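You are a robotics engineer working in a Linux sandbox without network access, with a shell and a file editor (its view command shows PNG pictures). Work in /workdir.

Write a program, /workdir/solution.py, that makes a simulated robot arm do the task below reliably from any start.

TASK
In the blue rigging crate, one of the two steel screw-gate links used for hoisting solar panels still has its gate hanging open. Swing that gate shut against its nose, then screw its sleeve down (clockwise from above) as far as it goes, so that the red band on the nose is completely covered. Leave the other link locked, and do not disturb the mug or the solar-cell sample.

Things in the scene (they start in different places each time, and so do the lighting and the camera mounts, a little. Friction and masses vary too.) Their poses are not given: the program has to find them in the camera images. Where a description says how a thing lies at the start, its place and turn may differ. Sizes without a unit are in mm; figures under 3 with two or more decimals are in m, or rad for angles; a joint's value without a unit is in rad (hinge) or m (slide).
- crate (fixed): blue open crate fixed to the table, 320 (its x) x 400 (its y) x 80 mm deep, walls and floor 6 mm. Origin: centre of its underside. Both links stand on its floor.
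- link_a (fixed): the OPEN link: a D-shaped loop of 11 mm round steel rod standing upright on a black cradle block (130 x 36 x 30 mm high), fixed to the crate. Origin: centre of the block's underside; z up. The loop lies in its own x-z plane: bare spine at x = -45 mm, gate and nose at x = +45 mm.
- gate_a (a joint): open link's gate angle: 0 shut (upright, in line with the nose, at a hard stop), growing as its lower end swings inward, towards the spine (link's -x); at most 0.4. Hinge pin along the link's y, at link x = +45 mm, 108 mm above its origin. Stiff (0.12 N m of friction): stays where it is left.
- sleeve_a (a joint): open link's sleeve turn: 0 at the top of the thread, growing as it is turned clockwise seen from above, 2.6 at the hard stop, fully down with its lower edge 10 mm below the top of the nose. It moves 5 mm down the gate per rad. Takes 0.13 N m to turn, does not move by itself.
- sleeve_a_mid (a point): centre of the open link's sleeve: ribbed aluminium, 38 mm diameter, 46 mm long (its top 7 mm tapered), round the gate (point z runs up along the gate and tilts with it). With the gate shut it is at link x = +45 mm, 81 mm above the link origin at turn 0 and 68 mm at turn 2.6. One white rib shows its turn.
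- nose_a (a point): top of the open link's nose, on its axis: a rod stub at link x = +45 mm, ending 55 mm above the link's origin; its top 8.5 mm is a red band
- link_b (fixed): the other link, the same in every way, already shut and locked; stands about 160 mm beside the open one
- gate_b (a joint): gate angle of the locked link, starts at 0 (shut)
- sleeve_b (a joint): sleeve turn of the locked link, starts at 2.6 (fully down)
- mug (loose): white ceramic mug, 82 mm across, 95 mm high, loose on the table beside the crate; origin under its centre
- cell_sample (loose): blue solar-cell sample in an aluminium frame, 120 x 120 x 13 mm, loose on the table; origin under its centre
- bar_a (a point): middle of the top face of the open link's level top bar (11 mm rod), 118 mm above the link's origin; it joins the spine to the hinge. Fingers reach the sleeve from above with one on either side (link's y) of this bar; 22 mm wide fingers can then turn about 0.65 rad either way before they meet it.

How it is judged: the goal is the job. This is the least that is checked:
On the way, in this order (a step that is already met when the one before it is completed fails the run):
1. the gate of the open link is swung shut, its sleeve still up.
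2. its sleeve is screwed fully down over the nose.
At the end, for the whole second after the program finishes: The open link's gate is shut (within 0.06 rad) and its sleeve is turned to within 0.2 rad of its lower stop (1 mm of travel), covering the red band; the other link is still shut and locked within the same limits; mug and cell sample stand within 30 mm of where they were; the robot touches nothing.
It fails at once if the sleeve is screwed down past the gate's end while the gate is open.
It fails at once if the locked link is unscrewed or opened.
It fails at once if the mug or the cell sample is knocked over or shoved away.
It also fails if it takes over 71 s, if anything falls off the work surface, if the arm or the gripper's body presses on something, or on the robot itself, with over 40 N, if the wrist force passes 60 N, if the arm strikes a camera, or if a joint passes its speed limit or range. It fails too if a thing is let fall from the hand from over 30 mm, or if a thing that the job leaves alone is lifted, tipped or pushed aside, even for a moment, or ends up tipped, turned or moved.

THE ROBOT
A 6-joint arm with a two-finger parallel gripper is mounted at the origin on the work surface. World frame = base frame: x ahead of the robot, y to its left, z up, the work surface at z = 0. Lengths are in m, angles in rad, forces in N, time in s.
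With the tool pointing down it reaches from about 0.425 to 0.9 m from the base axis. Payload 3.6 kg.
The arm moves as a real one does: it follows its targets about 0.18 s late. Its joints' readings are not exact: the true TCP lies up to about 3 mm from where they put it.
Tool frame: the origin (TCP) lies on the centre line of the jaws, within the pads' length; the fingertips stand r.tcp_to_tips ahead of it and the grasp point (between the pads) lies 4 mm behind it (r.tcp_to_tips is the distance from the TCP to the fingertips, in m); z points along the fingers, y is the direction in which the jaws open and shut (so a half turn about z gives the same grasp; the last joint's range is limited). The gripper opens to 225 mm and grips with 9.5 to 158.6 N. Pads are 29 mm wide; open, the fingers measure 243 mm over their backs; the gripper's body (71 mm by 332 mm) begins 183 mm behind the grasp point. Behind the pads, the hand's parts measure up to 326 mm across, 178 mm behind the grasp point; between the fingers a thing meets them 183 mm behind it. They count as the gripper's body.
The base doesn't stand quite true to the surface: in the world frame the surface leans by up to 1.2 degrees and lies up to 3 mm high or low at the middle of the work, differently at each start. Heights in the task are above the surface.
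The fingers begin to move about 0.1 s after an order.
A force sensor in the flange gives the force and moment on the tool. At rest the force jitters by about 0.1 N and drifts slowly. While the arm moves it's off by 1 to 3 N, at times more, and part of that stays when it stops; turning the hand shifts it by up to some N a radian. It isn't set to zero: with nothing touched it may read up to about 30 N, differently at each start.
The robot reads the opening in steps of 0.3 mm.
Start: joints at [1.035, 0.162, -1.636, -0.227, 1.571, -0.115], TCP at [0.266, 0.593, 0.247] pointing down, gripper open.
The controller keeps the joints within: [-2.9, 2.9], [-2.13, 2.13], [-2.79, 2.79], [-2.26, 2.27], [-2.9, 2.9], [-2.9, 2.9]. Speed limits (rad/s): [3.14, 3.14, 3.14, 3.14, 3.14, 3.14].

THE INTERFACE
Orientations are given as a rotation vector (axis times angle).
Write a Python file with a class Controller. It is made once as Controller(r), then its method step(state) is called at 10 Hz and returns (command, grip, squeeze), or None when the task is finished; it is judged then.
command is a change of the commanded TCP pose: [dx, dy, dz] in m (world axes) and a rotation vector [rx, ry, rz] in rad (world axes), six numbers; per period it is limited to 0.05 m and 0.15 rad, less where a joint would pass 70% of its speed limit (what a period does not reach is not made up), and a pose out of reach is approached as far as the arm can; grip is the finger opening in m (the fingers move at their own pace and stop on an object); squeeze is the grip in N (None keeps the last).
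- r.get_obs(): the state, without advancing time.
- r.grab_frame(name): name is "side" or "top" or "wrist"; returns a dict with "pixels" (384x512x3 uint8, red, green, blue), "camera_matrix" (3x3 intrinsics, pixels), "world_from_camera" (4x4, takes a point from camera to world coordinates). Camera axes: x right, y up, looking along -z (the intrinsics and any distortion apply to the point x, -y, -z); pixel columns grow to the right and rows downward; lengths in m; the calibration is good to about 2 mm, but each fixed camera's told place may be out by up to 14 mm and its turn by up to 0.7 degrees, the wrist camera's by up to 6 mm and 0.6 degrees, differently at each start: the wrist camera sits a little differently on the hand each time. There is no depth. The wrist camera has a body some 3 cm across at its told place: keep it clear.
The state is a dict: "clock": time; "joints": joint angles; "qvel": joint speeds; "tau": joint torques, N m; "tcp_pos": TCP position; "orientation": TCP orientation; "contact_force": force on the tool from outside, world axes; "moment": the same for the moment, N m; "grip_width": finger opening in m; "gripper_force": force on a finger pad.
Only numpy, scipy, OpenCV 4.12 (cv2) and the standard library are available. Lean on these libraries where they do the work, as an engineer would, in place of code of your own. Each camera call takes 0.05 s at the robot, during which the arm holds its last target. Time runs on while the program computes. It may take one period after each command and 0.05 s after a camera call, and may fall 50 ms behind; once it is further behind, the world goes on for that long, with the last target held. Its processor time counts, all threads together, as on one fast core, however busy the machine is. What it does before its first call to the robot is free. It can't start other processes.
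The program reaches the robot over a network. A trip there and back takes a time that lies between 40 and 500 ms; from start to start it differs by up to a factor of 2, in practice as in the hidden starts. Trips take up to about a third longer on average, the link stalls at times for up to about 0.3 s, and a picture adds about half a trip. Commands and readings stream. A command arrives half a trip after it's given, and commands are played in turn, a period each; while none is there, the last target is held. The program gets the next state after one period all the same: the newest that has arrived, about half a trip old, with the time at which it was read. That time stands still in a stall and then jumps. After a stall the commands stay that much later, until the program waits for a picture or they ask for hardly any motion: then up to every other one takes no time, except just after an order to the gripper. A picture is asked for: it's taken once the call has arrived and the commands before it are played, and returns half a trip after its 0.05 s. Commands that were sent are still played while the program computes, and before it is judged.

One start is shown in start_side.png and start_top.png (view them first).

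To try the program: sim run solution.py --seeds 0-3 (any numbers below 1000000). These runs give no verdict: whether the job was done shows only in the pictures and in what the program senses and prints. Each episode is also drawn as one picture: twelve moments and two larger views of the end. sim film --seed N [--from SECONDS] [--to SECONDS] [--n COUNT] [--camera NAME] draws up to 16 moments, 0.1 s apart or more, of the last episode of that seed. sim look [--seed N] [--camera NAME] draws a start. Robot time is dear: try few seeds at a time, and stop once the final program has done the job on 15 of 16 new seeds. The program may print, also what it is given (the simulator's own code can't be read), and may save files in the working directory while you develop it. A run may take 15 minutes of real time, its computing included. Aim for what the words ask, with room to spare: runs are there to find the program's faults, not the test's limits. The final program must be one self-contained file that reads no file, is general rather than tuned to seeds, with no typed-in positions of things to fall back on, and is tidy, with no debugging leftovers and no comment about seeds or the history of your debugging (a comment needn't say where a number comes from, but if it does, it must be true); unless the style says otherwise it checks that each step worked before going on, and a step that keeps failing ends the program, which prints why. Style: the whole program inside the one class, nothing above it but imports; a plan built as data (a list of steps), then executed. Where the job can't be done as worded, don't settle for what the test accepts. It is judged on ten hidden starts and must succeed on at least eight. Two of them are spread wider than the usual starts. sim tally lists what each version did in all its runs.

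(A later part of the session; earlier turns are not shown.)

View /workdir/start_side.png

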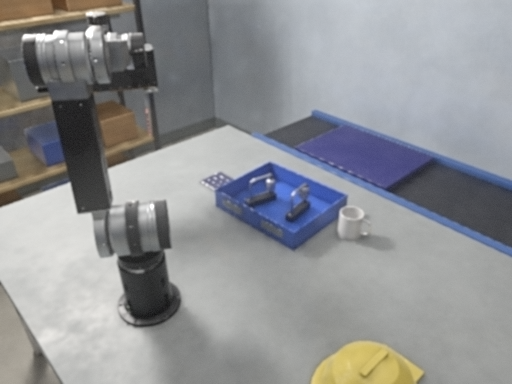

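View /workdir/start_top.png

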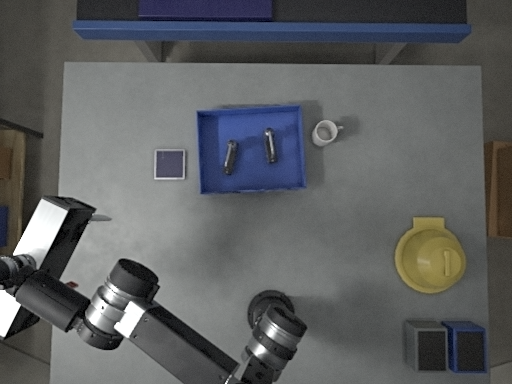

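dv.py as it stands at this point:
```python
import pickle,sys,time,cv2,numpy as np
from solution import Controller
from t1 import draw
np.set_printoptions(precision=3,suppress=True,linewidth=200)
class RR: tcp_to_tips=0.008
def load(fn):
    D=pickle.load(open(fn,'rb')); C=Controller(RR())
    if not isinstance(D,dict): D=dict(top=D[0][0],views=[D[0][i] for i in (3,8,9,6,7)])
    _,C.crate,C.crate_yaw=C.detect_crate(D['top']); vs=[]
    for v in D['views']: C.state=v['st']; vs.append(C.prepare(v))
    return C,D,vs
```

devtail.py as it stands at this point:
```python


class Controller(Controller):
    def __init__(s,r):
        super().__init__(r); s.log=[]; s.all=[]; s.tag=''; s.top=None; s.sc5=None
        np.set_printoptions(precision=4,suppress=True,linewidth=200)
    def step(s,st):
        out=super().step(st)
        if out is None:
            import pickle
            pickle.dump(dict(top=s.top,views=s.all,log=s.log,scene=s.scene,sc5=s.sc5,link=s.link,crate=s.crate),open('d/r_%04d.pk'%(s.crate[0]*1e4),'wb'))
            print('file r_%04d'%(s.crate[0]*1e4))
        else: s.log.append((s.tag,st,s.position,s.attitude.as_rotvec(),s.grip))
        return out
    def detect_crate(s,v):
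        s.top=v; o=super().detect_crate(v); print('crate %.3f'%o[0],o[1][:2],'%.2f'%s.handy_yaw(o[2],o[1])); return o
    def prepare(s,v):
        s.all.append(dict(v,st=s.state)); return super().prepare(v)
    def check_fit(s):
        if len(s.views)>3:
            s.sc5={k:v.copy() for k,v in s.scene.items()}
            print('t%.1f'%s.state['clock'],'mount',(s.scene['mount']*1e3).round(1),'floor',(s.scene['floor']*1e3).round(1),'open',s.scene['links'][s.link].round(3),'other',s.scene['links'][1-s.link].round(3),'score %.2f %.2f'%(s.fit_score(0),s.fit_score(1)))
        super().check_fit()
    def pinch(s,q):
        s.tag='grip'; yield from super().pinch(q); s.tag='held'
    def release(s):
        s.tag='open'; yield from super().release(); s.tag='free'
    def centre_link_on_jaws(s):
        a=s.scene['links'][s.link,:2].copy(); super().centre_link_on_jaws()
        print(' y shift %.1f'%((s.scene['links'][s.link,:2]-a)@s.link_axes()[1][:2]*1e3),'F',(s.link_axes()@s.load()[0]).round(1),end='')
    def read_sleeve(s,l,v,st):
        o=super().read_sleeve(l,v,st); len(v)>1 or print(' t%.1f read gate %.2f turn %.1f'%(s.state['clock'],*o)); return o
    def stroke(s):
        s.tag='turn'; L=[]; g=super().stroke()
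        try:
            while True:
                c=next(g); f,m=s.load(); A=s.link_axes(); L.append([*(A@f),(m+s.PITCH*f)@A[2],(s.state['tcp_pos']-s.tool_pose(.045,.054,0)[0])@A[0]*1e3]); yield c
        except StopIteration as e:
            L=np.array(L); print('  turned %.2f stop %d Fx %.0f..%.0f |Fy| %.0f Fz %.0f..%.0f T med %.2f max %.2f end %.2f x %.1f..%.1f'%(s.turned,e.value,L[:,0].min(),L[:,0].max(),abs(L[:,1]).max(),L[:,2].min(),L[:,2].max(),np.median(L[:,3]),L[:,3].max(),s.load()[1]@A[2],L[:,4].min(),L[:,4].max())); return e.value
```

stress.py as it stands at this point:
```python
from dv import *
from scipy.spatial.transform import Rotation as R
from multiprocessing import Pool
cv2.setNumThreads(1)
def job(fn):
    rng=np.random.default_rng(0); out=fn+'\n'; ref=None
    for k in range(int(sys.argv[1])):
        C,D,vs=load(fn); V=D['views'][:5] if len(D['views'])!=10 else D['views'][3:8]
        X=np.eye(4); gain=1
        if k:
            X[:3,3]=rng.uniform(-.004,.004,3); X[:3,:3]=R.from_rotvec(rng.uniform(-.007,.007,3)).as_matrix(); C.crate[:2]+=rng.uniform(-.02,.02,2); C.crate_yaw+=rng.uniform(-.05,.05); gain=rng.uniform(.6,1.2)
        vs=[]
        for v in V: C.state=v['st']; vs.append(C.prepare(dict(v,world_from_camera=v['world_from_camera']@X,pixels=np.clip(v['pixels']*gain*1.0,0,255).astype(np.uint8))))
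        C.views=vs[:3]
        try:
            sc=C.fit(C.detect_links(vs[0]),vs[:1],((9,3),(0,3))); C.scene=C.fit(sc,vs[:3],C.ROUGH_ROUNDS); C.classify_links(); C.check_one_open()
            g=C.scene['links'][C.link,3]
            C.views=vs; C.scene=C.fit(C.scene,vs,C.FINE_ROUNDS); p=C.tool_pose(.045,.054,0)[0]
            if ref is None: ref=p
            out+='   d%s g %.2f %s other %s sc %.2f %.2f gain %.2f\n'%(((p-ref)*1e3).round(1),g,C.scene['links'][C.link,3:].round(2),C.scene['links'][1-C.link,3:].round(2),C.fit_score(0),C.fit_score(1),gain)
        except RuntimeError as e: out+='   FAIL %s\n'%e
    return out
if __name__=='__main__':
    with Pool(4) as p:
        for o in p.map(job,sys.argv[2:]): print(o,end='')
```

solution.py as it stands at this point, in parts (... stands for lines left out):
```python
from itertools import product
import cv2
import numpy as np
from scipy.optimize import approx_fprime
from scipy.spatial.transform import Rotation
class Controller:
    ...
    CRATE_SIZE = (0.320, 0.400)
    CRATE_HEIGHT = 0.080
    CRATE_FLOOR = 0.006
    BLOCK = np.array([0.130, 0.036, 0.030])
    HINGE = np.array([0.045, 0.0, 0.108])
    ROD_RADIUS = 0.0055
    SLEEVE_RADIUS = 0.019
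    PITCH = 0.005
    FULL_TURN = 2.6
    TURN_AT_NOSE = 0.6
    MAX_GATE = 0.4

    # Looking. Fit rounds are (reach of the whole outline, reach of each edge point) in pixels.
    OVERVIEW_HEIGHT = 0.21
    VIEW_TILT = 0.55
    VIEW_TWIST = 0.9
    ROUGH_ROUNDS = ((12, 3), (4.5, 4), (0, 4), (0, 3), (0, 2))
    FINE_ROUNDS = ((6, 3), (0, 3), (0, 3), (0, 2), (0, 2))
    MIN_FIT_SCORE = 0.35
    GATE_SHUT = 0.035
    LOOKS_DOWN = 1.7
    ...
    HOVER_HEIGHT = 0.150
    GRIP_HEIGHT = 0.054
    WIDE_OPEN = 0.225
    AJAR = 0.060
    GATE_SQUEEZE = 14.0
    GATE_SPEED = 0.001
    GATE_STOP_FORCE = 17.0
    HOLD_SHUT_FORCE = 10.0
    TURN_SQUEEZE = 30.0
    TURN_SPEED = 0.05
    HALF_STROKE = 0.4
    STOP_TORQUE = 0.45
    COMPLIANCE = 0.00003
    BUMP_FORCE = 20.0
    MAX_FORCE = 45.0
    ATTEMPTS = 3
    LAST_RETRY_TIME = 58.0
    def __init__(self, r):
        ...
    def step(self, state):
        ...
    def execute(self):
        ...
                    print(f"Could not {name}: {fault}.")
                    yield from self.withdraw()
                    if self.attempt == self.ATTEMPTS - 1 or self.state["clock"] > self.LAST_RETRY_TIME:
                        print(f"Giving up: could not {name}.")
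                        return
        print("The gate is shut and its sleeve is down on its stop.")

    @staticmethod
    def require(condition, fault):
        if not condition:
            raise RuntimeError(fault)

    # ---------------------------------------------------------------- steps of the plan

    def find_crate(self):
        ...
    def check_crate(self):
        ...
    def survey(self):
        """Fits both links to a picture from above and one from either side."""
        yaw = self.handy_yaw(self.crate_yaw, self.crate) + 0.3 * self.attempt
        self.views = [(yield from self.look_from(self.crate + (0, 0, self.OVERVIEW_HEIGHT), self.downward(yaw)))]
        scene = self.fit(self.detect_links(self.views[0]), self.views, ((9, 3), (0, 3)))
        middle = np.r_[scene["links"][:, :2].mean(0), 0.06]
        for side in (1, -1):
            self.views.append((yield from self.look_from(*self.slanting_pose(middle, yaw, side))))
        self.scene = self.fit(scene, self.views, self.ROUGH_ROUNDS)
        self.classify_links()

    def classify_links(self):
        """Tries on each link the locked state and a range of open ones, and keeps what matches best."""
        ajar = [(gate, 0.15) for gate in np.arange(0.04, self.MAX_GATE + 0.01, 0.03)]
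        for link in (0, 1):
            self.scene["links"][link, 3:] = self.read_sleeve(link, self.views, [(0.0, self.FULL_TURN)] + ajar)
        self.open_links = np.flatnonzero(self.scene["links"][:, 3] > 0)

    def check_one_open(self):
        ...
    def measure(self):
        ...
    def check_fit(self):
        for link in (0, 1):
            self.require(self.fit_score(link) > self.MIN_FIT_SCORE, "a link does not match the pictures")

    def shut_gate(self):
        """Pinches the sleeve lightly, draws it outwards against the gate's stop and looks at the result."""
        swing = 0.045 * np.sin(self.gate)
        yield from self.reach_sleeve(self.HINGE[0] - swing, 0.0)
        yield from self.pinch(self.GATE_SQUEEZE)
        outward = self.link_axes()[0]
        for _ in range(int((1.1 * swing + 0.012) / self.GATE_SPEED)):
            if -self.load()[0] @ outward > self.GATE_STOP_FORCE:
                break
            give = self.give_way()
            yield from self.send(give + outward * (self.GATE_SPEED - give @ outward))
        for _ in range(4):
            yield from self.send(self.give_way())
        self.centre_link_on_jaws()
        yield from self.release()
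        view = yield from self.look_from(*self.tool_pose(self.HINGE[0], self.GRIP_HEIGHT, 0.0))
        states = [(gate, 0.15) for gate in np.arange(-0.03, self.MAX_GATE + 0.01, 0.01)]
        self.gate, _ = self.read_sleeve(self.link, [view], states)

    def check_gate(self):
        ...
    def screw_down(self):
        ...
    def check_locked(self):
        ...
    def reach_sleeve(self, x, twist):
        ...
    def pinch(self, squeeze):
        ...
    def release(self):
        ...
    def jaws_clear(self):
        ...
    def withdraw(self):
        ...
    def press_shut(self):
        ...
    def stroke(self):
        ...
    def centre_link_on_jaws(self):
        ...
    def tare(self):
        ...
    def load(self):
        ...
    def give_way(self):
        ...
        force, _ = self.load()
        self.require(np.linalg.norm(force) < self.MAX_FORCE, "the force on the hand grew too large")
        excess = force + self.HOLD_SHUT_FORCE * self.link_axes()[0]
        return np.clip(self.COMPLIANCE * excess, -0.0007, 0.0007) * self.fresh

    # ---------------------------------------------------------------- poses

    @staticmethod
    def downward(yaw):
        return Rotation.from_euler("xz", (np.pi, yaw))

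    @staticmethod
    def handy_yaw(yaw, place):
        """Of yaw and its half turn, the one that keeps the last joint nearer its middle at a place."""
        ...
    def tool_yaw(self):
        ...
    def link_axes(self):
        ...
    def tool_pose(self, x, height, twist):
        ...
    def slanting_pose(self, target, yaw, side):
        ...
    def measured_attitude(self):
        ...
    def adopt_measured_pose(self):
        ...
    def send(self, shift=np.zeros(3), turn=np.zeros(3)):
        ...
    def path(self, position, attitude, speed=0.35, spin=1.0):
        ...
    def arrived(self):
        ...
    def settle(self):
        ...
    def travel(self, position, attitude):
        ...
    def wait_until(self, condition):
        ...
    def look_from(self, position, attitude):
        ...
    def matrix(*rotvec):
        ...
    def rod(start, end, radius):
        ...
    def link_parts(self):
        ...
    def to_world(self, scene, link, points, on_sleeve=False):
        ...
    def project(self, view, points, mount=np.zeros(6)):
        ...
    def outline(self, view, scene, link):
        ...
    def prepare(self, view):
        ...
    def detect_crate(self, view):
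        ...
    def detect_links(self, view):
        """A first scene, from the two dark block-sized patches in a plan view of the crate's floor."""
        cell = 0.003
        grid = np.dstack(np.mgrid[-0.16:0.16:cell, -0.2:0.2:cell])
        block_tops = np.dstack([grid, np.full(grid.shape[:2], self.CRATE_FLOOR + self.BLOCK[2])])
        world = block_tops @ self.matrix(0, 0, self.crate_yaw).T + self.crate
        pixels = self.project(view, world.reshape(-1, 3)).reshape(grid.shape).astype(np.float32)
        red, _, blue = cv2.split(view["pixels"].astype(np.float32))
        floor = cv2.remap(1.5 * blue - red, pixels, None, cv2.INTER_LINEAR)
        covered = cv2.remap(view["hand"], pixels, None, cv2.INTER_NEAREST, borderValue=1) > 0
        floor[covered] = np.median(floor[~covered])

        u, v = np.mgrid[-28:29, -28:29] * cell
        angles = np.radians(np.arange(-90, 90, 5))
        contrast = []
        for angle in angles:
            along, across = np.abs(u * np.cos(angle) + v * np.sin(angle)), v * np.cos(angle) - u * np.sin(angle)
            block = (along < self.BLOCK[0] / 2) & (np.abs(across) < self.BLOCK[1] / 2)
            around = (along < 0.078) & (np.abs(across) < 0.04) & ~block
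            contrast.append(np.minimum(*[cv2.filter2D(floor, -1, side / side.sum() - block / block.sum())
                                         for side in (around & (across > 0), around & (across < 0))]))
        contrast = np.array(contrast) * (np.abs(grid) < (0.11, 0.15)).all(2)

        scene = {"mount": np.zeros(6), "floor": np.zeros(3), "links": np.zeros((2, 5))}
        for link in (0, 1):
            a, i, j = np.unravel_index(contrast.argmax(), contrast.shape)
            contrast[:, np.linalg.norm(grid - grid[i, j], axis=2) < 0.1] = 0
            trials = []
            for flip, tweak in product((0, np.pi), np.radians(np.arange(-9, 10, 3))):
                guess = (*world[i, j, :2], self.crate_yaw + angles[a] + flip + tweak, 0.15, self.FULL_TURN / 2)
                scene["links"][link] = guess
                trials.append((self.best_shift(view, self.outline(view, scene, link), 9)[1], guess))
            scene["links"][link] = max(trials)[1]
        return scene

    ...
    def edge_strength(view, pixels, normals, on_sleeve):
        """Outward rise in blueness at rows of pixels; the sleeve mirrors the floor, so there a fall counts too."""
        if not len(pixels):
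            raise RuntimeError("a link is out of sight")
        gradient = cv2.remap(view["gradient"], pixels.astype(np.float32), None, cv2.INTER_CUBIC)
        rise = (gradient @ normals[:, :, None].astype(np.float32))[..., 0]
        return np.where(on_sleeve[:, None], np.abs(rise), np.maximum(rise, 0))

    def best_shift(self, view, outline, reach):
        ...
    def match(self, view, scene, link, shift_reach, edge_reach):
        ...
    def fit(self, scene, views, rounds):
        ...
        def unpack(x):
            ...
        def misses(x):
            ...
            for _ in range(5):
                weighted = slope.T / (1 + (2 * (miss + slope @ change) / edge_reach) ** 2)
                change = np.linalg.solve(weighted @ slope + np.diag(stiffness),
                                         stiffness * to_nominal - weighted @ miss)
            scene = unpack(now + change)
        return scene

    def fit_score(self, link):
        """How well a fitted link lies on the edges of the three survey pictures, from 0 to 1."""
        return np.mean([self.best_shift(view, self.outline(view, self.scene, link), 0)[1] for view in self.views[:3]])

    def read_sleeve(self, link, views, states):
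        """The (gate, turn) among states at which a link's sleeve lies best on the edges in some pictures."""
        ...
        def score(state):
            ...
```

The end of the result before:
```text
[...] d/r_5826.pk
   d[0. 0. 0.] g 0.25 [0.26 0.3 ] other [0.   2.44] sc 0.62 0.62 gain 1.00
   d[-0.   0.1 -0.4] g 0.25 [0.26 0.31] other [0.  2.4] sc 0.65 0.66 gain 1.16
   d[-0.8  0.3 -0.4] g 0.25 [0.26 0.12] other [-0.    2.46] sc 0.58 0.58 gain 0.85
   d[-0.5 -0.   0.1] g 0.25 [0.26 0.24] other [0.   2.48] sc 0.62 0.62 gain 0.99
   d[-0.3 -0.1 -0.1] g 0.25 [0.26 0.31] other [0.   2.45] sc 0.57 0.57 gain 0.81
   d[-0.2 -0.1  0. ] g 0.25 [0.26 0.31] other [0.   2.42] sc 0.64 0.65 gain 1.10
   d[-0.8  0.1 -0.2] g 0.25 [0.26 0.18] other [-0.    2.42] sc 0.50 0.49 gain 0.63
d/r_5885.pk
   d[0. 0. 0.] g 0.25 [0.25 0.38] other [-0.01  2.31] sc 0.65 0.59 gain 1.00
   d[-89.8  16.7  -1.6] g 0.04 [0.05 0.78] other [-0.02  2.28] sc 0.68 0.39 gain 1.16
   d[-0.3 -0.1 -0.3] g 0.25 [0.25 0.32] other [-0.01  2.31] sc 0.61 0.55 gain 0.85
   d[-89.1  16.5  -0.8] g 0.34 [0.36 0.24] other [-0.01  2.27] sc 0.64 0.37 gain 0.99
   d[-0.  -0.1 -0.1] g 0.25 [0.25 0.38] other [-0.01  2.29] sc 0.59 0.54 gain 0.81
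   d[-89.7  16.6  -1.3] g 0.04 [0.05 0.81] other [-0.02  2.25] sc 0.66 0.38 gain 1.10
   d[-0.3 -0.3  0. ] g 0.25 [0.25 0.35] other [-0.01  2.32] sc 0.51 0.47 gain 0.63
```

```bash
cd /workdir; python3 - <<'E'
s=open('solution.py').read()
def rep(a,b):
    global s
    assert s.count(a)==1,(s.count(a),a); s=s.replace(a,b)
rep('''        self.scene = self.fit(scene, self.views, self.ROUGH_ROUNDS)
''','''        self.scene = self.fit(self.orient_links(scene, self.views, 12), self.views, self.ROUGH_ROUNDS)
''')
a=s.index('        scene = {"mount": np.zeros(6)'); b=s.index("    @staticmethod\n    def edge_strength")
s=s[:a]+'''        links = np.zeros((2, 5))
        for link in links:
            a, i, j = np.unravel_index(contrast.argmax(), contrast.shape)
            contrast[:, np.linalg.norm(grid - grid[i, j], axis=2) < 0.1] = 0
            link[:3] = *world[i, j, :2], self.crate_yaw + angles[a]
        scene = {"mount": np.zeros(6), "floor": np.zeros(3), "links": links}
        return self.orient_links(scene, [view], 9, tweaks=np.radians(np.arange(-9, 10, 3)))

    def orient_links(self, scene, views, reach, tweaks=(0.0,)):
        """Settles at which end of each link the gate is, trying it both locked and open."""
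        for link in (0, 1):
            x, y, yaw = scene["links"][link, :3]
            sleeves = ((0.0, self.FULL_TURN), (0.25, self.START_TURN))
            guesses = [(x, y, yaw + flip + tweak, *sleeve)
                       for flip, tweak, sleeve in product((0, np.pi), tweaks, sleeves)]
            scene["links"][link] = max(guesses, key=lambda guess: self.score(scene, link, guess, views, reach))
        return scene

'''+s[b:]
rep('''        if not len(pixels):
            raise RuntimeError("a link is out of sight")
''','')
a=s.index("    def fit_score")
s=s[:a]+'''    def score(self, scene, link, guess, views, reach=0, sleeve_only=False):
        """How well a guess at a link's row lies on the edges in the pictures that show it, from 0 to 1."""
        trial = dict(scene, links=scene["links"].copy())
        trial["links"][link] = guess
        scores = []
        for view in views:
            outline = self.outline(view, trial, link)
            if sleeve_only:
                outline = [column[outline[2]] for column in outline]
            if len(outline[0]) >= 10:
                scores.append(self.best_shift(view, outline, reach)[1])
        return np.mean(scores) if scores else 0.0

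    def read_sleeve(self, link, views, states):
        """The (gate, turn) among states at which a link's sleeve lies best on the edges in some pictures."""
        pose = self.scene["links"][link, :3]
        return max(states, key=lambda state: self.score(self.scene, link, (*pose, *state), views, sleeve_only=True))
'''
rep('''        for link in (0, 1):
            self.require(self.fit_score(link) > self.MIN_FIT_SCORE, "a link does not match the pictures")
''','''        for link, row in enumerate(self.scene["links"]):
            score = self.score(self.scene, link, row, self.views)
            self.require(score > self.MIN_FIT_SCORE, "a link does not match the pictures")
''')
s=s.replace("(gate, 0.15)","(gate, self.START_TURN)")
rep("    TURN_AT_NOSE = 0.6\n","    START_TURN = 0.15  # Typical of an open link's sleeve.\n    TURN_AT_NOSE = 0.6\n")
open('solution.py','w').write(s)
s=open('devtail.py').read()
s=s.replace("(s.fit_score(0),s.fit_score(1))","tuple(s.score(s.scene,l,s.scene['links'][l],s.views) for l in (0,1))")
open('devtail.py','w').write(s)
s=open('stress.py').read()
s=s.replace("C.fit_score(0),C.fit_score(1),gain)","*[C.score(C.scene,l,C.scene['links'][l],vs) for l in (0,1)],gain,mg)").replace("gain %.2f","gain %.2f flipmargin %s")
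s=s.replace("C.scene=C.fit(sc,vs[:3]","sc=C.orient_links(sc,vs[:3],12); mg=np.round([C.score(sc,l,sc['links'][l],vs[:3],12)-max(C.score(sc,l,(*sc['links'][l,:2],sc['links'][l,2]+np.pi,*q),vs[:3],12) for q in ((0,2.6),(.25,.15))) for l in (0,1)],2); C.scene=C.fit(sc,vs[:3]")
open('stress.py','w').write(s)
E
OMP_NUM_THREADS=1 python3 stress.py 7 d/s_*.pk d/r_5826.pk d/r_5885.pk
```

```text
d/s_4992.pk
   d[0. 0. 0.] g 0.28 [0.28 0.19] other [-0.    2.59] sc 0.63 0.66 gain 1.00 flipmargin [0.15 0.14]
   d[ 0.1  0.2 -0.3] g 0.28 [0.28 0.23] other [-0.    2.63] sc 0.67 0.70 gain 1.16 flipmargin [0.13 0.15]
   d[ 0.1 -0.3  0.9] g 0.28 [0.28 0.15] other [-0.01  2.95] sc 0.58 0.55 gain 0.85 flipmargin [0.1  0.18]
   d[ 0.1 -0.2  0.5] g 0.28 [0.28 0.2 ] other [-0.01  2.97] sc 0.61 0.60 gain 0.99 flipmargin [0.12 0.06]
   d[-0.   0.1 -0.5] g 0.28 [0.28 0.21] other [-0.    2.58] sc 0.58 0.61 gain 0.81 flipmargin [0.14 0.14]
   d[0.1 0.  0.3] g 0.28 [0.28 0.18] other [-0.01  2.67] sc 0.65 0.69 gain 1.10 flipmargin [0.14 0.07]
   d[ 0.  -0.3  0.9] g 0.28 [0.28 0.14] other [-0.01  2.9 ] sc 0.50 0.48 gain 0.63 flipmargin [0.08 0.05]
d/s_6109.pk
   d[0. 0. 0.] g 0.19 [0.2  0.39] other [0.01 2.35] sc 0.65 0.68 gain 1.00 flipmargin [0.13 0.14]
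   d[ 0.2  0.  -0. ] g 0.19 [0.19 0.5 ] other [0.01 2.37] sc 0.66 0.73 gain 1.16 flipmargin [0.15 0.13]
   d[-0.2 -0.2  1. ] g 0.19 [0.2  0.44] other [0.01 2.33] sc 0.59 0.64 gain 0.85 flipmargin [0.1  0.11]
   d[-0.   0.  -0.1] g 0.19 [0.19 0.37] other [0.01 2.37] sc 0.64 0.67 gain 0.99 flipmargin [0.12 0.12]
   d[ 0.1  0.1 -0.9] g 0.19 [0.2 0.4] other [0.01 2.36] sc 0.60 0.62 gain 0.81 flipmargin [0.14 0.13]
   d[ 0.  -0.2  0.5] g 0.19 [0.19 0.44] other [0.01 2.37] sc 0.66 0.70 gain 1.10 flipmargin [0.15 0.13]
   d[-0.1 -0.   0.8] g 0.19 [0.2  0.39] other [0.01 2.32] sc 0.51 0.56 gain 0.63 flipmargin [0.08 0.1 ]
d/r_5826.pk
   d[0. 0. 0.] g 0.25 [0.26 0.3 ] other [0.   2.44] sc 0.59 0.57 gain 1.00 flipmargin [0.2  0.11]
   d[-0.1  0.1 -0.4] g 0.25 [0.26 0.31] other [0.  2.4] sc 0.62 0.61 gain 1.16 flipmargin [0.19 0.15]
   d[-0.7  0.3 -0.4] g 0.25 [0.26 0.12] other [-0.    2.45] sc 0.55 0.53 gain 0.85 flipmargin [0.15 0.16]
   d[-0.5 -0.   0.1] g 0.25 [0.26 0.25] other [0.   2.46] sc 0.59 0.57 gain 0.99 flipmargin [0.18 0.17]
   d[-0.3 -0.1 -0.1] g 0.25 [0.26 0.33] other [0.   2.46] sc 0.54 0.52 gain 0.81 flipmargin [0.18 0.16]
   d[-0.2 -0.1 -0. ] g 0.25 [0.26 0.33] other [0.   2.43] sc 0.61 0.60 gain 1.10 flipmargin [0.19 0.19]
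   d[-0.8  0.1 -0.2] g 0.25 [0.26 0.18] other [-0.    2.42] sc 0.47 0.45 gain 0.63 flipmargin [0.16 0.14]
d/r_5885.pk
   d[0. 0. 0.] g 0.25 [0.25 0.38] other [-0.01  2.31] sc 0.64 0.52 gain 1.00 flipmargin [0.21 0.17]
   d[-0.   0.2 -0.4] g 0.25 [0.25 0.32] other [-0.01  2.3 ] sc 0.67 0.55 gain 1.16 flipmargin [0.22 0.07]
   d[-0.3 -0.  -0.3] g 0.25 [0.25 0.31] other [-0.01  2.32] sc 0.59 0.49 gain 0.85 flipmargin [0.18 0.13]
   d[ 0.   0.1 -0. ] g 0.25 [0.25 0.39] other [-0.01  2.28] sc 0.64 0.53 gain 0.99 flipmargin [0.2  0.06]
   d[ 0.  -0.  -0.1] g 0.25 [0.25 0.38] other [-0.01  2.29] sc 0.58 0.48 gain 0.81 flipmargin [0.2  0.16]
   d[ 0.   0.2 -0.1] g 0.25 [0.25 0.34] other [-0.01  2.32] sc 0.66 0.55 gain 1.10 flipmargin [0.2  0.06]
   d[-0.2 -0.3  0. ] g 0.25 [0.25 0.35] other [-0.01  2.32] sc 0.50 0.42 gain 0.63 flipmargin [0.16 0.13]
```

```bash
cd /workdir; python3 - <<'E'
s=open('solution.py').read()
a='''        self.scene = self.fit(self.orient_links(scene, self.views, 12), self.views, self.ROUGH_ROUNDS)
'''
assert a in s
s=s.replace(a,'''        scene = self.orient_links(scene, self.views, 12, tweaks=np.radians((-3, 0, 3)))
        self.scene = self.fit(scene, self.views, self.ROUGH_ROUNDS)
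''').replace("reach, tweaks=(0.0,)):","reach, tweaks):")
open('solution.py','w').write(s)
s=open('stress.py').read().replace("vs[:3],12); mg","vs[:3],12,np.radians((-3,0,3))); mg"); open('stress.py','w').write(s)
E
for s in $(seq 10 45); do f=$(sim look --seed $s --camera top | awk '{print $2}'); cp $f d/top_$s.png; done
python3 - <<'E'
from dv import *
C,D,_=load('d/r_5826.pk'); T=[]
for s in range(10,46):
    im=cv2.imread(f'd/top_{s}.png'); m,c,y=C.detect_crate(dict(D['top'],pixels=im[...,::-1].copy()))
    print(s,'%.3f'%m,c[:2],'r %.2f yaw-bearing %.2f'%(np.hypot(*c[:2]),C.handy_yaw(y,c)-np.arctan2(c[1],c[0])))
    t=im[50:290,130:386].copy(); cv2.putText(t,str(s),(3,15),0,.5,(0,255,255)); T.append(t)
cv2.imwrite('m.png',np.vstack([np.hstack(T[i:i+6]) for i in range(0,36,6)]))
E
sim tally
```

View /workdir/m.png

```text
10 0.008 [ 0.647 -0.103] r 0.65 yaw-bearing 0.07
11 0.007 [0.604 0.069] r 0.61 yaw-bearing -0.46
12 0.011 [0.632 0.086] r 0.64 yaw-bearing -0.56
13 0.007 [0.613 0.183] r 0.64 yaw-bearing -0.51
14 0.019 [ 0.544 -0.179] r 0.57 yaw-bearing 0.53
15 0.007 [ 0.612 -0.008] r 0.61 yaw-bearing -0.05
16 0.005 [0.543 0.011] r 0.54 yaw-bearing 0.09
17 0.009 [ 0.532 -0.136] r 0.55 yaw-bearing 0.40
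18 0.011 [0.595 0.054] r 0.60 yaw-bearing -0.20
19 0.004 [0.664 0.073] r 0.67 yaw-bearing -0.25
20 0.016 [0.514 0.101] r 0.52 yaw-bearing -0.29
21 0.008 [0.591 0.019] r 0.59 yaw-bearing -0.47
22 0.027 [ 0.568 -0.018] r 0.57 yaw-bearing 0.31
23 0.003 [0.538 0.056] r 0.54 yaw-bearing -0.00
24 0.006 [ 0.446 -0.056] r 0.45 yaw-bearing 0.06
25 0.005 [ 0.46  -0.161] r 0.49 yaw-bearing 0.09
26 0.006 [ 0.505 -0.044] r 0.51 yaw-bearing 0.03
27 0.010 [ 0.584 -0.096] r 0.59 yaw-bearing 0.33
28 0.012 [0.54  0.179] r 0.57 yaw-bearing 0.08
29 0.018 [ 0.563 -0.09 ] r 0.57 yaw-bearing -0.22
30 0.017 [ 0.643 -0.075] r 0.65 yaw-bearing -0.04
31 0.002 [ 0.502 -0.037] r 0.50 yaw-bearing 0.27
32 0.014 [ 0.462 -0.076] r 0.47 yaw-bearing -0.20
33 0.016 [ 0.53  -0.068] r 0.53 yaw-bearing 0.14
34 0.003 [0.611 0.1  ] r 0.62 yaw-bearing -0.48
35 0.025 [ 0.663 -0.088] r 0.67 yaw-bearing -0.09
36 0.012 [ 0.53  -0.093] r 0.54 yaw-bearing -0.36
37 0.015 [0.453 0.09 ] r 0.46 yaw-bearing -0.18
38 0.011 [ 0.625 -0.112] r 0.63 yaw-bearing -0.00
39 0.004 [ 0.565 -0.061] r 0.57 yaw-bearing -0.19
40 0.002 [0.515 0.049] r 0.52 yaw-bearing -0.38
41 0.018 [0.59  0.113] r 0.60 yaw-bearing 0.37
42 0.009 [ 0.487 -0.087] r 0.50 yaw-bearing 0.23
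43 0.036 [ 0.638 -0.205] r 0.67 yaw-bearing 0.20
44 0.004 [ 0.491 -0.019] r 0.49 yaw-bearing 0.59
45 0.016 [ 0.486 -0.112] r 0.50 yaw-bearing -0.12
version 1, p0.py: 1 runs, on seeds 0; peak wrist force 0 N, highest fall 0 mm, largest shift of a thing to be left alone 0 mm
version 2, p1.py: 2 runs, on seeds 0-1; peak wrist force 5 N, highest fall 0 mm, largest shift of a thing to be left alone 0 mm
version 3, p2.py: 1 runs, on seeds 2; peak wrist force 25 N, highest fall 0 mm, largest shift of a thing to be left alone 0 mm
version 4, dev.py: 2 runs, on seeds 2-3; peak wrist force 28 N, highest fall 0 mm, largest shift of a thing to be left alone 0 mm
The program as it stands hasn't run.
```

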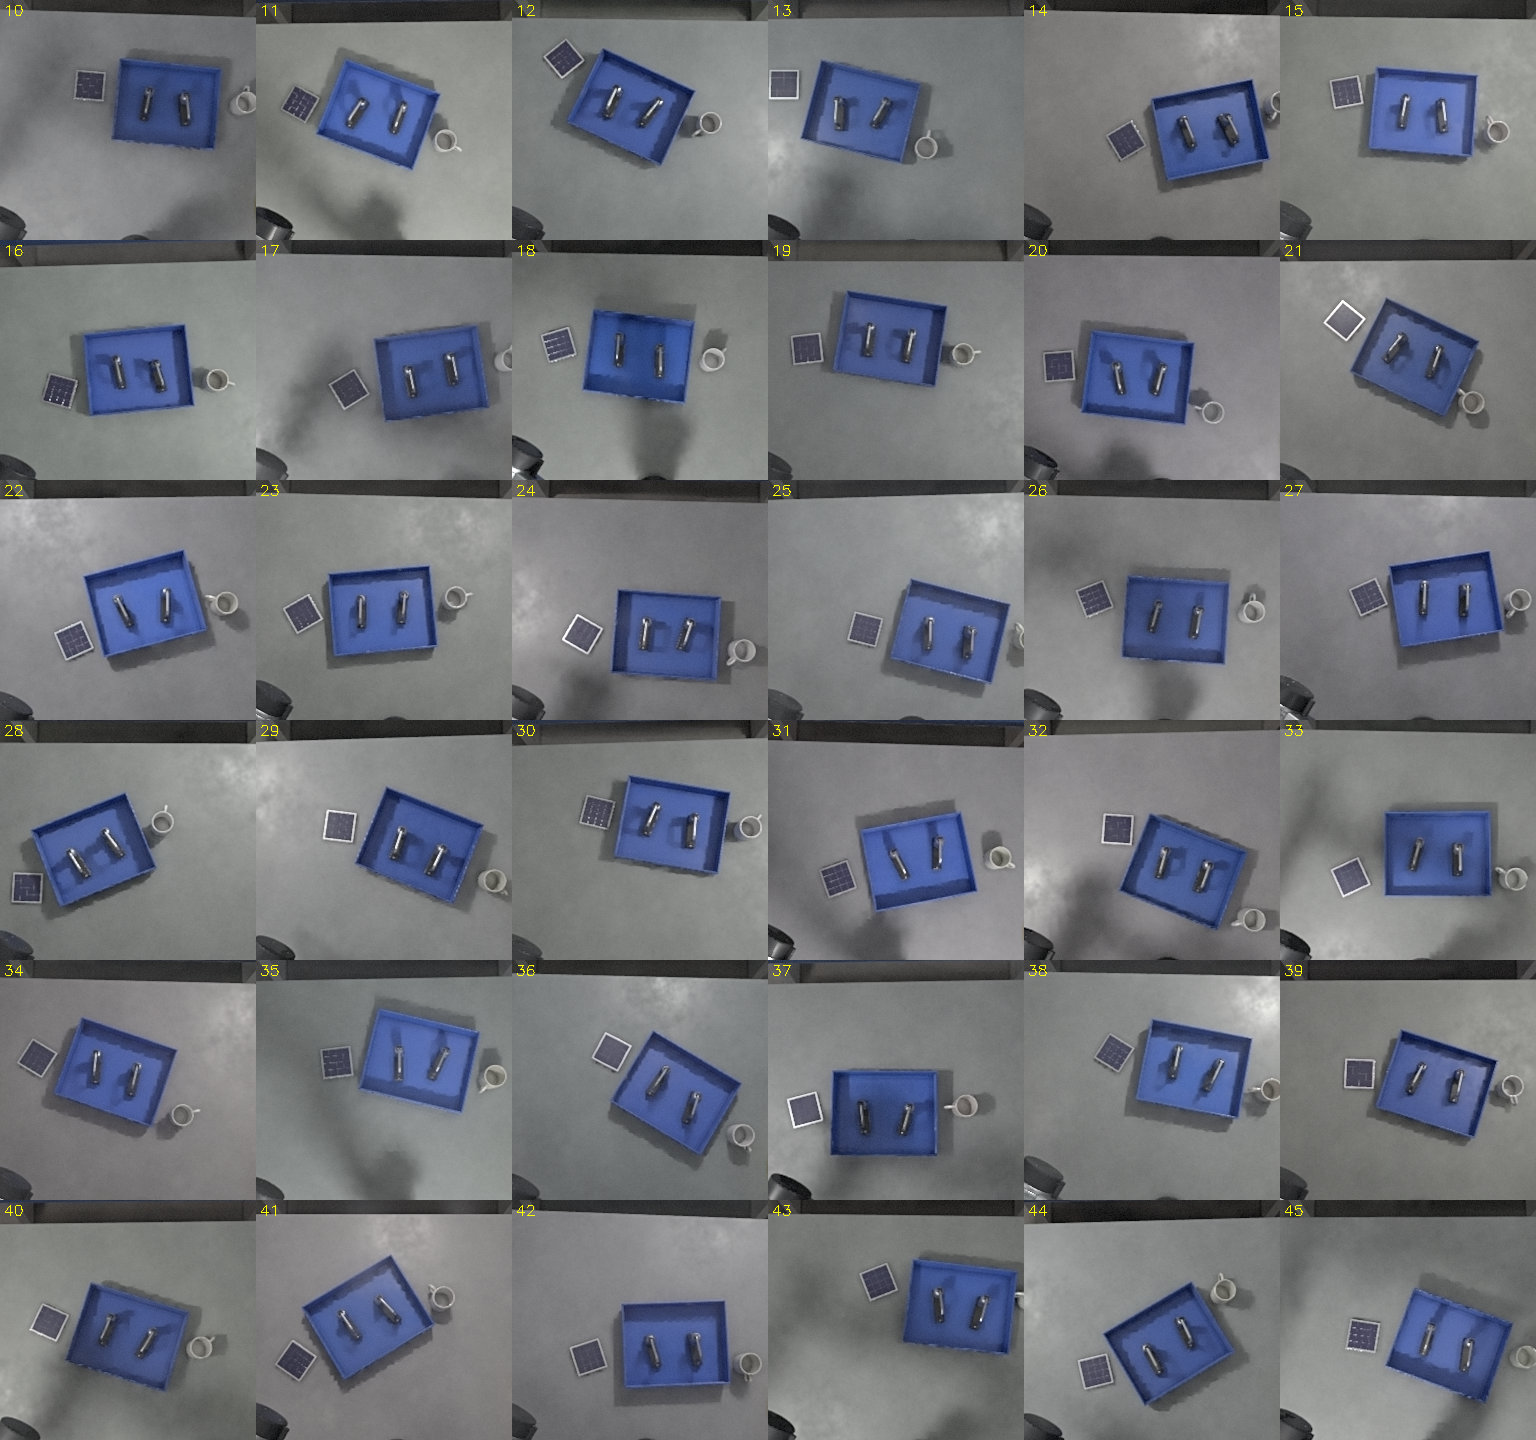

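```bash
cd /workdir; cat solution.py devtail.py > dev.py; sim run dev.py --seeds 24,43,44,12
```

```text
seed 24: ran (40.24 s, 1.3 s of it while the program computed)
  peaks (forces smoothed over 0.04 s; joint_speed as a share of its limit): {'wrist_N': 28.71, 'joint_speed': 0.54}
  printed:
    crate 0.008 [ 0.4272 -0.0147] -0.05
    t12.4 mount [  3.3  -4.1   1.2  -5.   -4.7 -10.3] floor [-0.5 10.2 -7. ] open [ 0.444 -0.107  5.99   0.187  0.384] other [ 0.443  0.051  6.181 -0.011  2.303] score 0.57 0.54
     y shift -0.3 F [-21.3  -1.7  14. ] t19.9 read gate -0.02 turn 0.1
      turned 0.79 stop 0 Fx -15..-1 |Fy| 6 Fz -9..7 T med 0.12 max 0.15 end 0.13 x 0.2..0.7
      turned 1.57 stop 0 Fx -20..-4 |Fy| 5 Fz -10..8 T med 0.12 max 0.14 end 0.16 x 0.2..0.8
      turned 2.28 stop 1 Fx -16..2 |Fy| 6 Fz -13..16 T med 0.14 max 0.67 end 0.94 x 0.2..1.0
     t38.7 read gate 0.00 turn 2.6
    The gate is shut and its sleeve is down on its stop.
    file r_4272
seed 43: ran (44.49 s, 1.46 s of it while the program computed)
  peaks (forces smoothed over 0.04 s; joint_speed as a share of its limit): {'wrist_N': 24.96, 'joint_speed': 0.43}
  printed:
    crate 0.016 [ 0.6127 -0.189 ] -0.11
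    t13.2 mount [ 1.1 -4.5 -0.7 -5.1  5.2 -2.2] floor [ 3.6 -3.5 -0.9] open [ 0.595 -0.268  6.034  0.225 -0.017] other [ 0.62  -0.112  6.411 -0.01   2.229] score 0.71 0.68
     y shift 0.1 F [-20.5   0.3   9. ] t20.8 read gate 0.01 turn 0.1
      turned 0.79 stop 0 Fx -13..-2 |Fy| 3 Fz -8..7 T med 0.07 max 0.11 end 0.05 x 0.3..0.6
      turned 1.58 stop 0 Fx -10..-5 |Fy| 5 Fz -7..4 T med 0.07 max 0.13 end 0.05 x 0.4..0.6
      turned 2.37 stop 0 Fx -21..-9 |Fy| 8 Fz -16..11 T med 0.07 max 0.12 end 0.05 x 1.2..1.7
      turned 2.45 stop 1 Fx -18..-7 |Fy| 3 Fz -25..2 T med 0.03 max 0.58 end 0.93 x -0.5..-0.1
     t42.9 read gate -0.04 turn 2.4
    The gate is shut and its sleeve is down on its stop.
    file r_6127
seed 44: ran (42.79 s, 1.31 s of it while the program computed)
  peaks (forces smoothed over 0.04 s; joint_speed as a share of its limit): {'wrist_N': 29.19, 'joint_speed': 0.47}
  printed:
    crate 0.005 [ 0.4913 -0.009 ] 0.52
    t12.5 mount [ 2.9  0.6 -2.3  7.   0.5 -6.1] floor [ -0.3 -15.1  -3.6] open [ 0.524 -0.076  0.41   0.286  0.595] other [ 0.422  0.054  0.456 -0.012  2.439] score 0.54 0.58
     y shift 0.4 F [-22.4   3.9  14.7] t20.4 read gate -0.03 turn 0.1
      turned 0.79 stop 0 Fx -23..1 |Fy| 10 Fz -24..12 T med 0.03 max 0.13 end -0.02 x 0.3..1.2
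      turned 1.59 stop 0 Fx -21..-4 |Fy| 5 Fz -19..6 T med 0.01 max 0.13 end -0.07 x 0.7..1.3
      turned 2.35 stop 1 Fx -20..-3 |Fy| 7 Fz -20..7 T med 0.05 max 0.62 end 0.69 x 0.7..1.8
     t41.2 read gate 0.00 turn 2.4
    The gate is shut and its sleeve is down on its stop.
    file r_4912
seed 12: ran (48.49 s, 1.33 s of it while the program computed)
  peaks (forces smoothed over 0.04 s; joint_speed as a share of its limit): {'wrist_N': 30.79, 'joint_speed': 0.47}
  printed:
    crate 0.004 [0.6196 0.0922] -0.44
    t11.9 mount [ 1.3  0.3 -2.9 -3.4 -0.4 -4. ] floor [ 2.2 -5.6 -5.7] open [0.602 0.002 5.621 0.211 0.304] other [ 0.641  0.154  5.88  -0.     2.418] score 0.62 0.58
     y shift -0.1 F [-22.5  -4.1  16.4] t19.5 read gate 0.00 turn 0.1
      turned 0.58 stop 1 Fx -13..-7 |Fy| 8 Fz -4..2 T med 0.29 max 0.47 end 0.48 x 0.4..0.6
     t26.6 read gate 0.00 turn 1.2
    Could not screw the sleeve down: it jammed after 0.58 rad.
      turned 1.17 stop 1 Fx -8..-1 |Fy| 3 Fz -2..9 T med 0.28 max 0.45 end 0.47 x 0.1..0.3
     t36.3 read gate 0.00 turn 1.4
    Could not screw the sleeve down: it jammed after 1.17 rad.
      turned 1.75 stop 1 Fx -8..-5 |Fy| 2 Fz -5..4 T med 0.28 max 0.45 end 0.45 x 0.2..0.3
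     t46.9 read gate 0.00 turn 2.2
    Could not screw the sleeve down: it jammed after 1.75 rad.
    Giving up: could not screw the sleeve down.
    file r_6195
seed 12 drawn, picture: /workdir/pics/film_10_12.png
seed 24 drawn, picture: /workdir/pics/film_10_24.png
seed 43 drawn, picture: /workdir/pics/film_10_43.png
seed 44 drawn, picture: /workdir/pics/film_10_44.png
4 run
```

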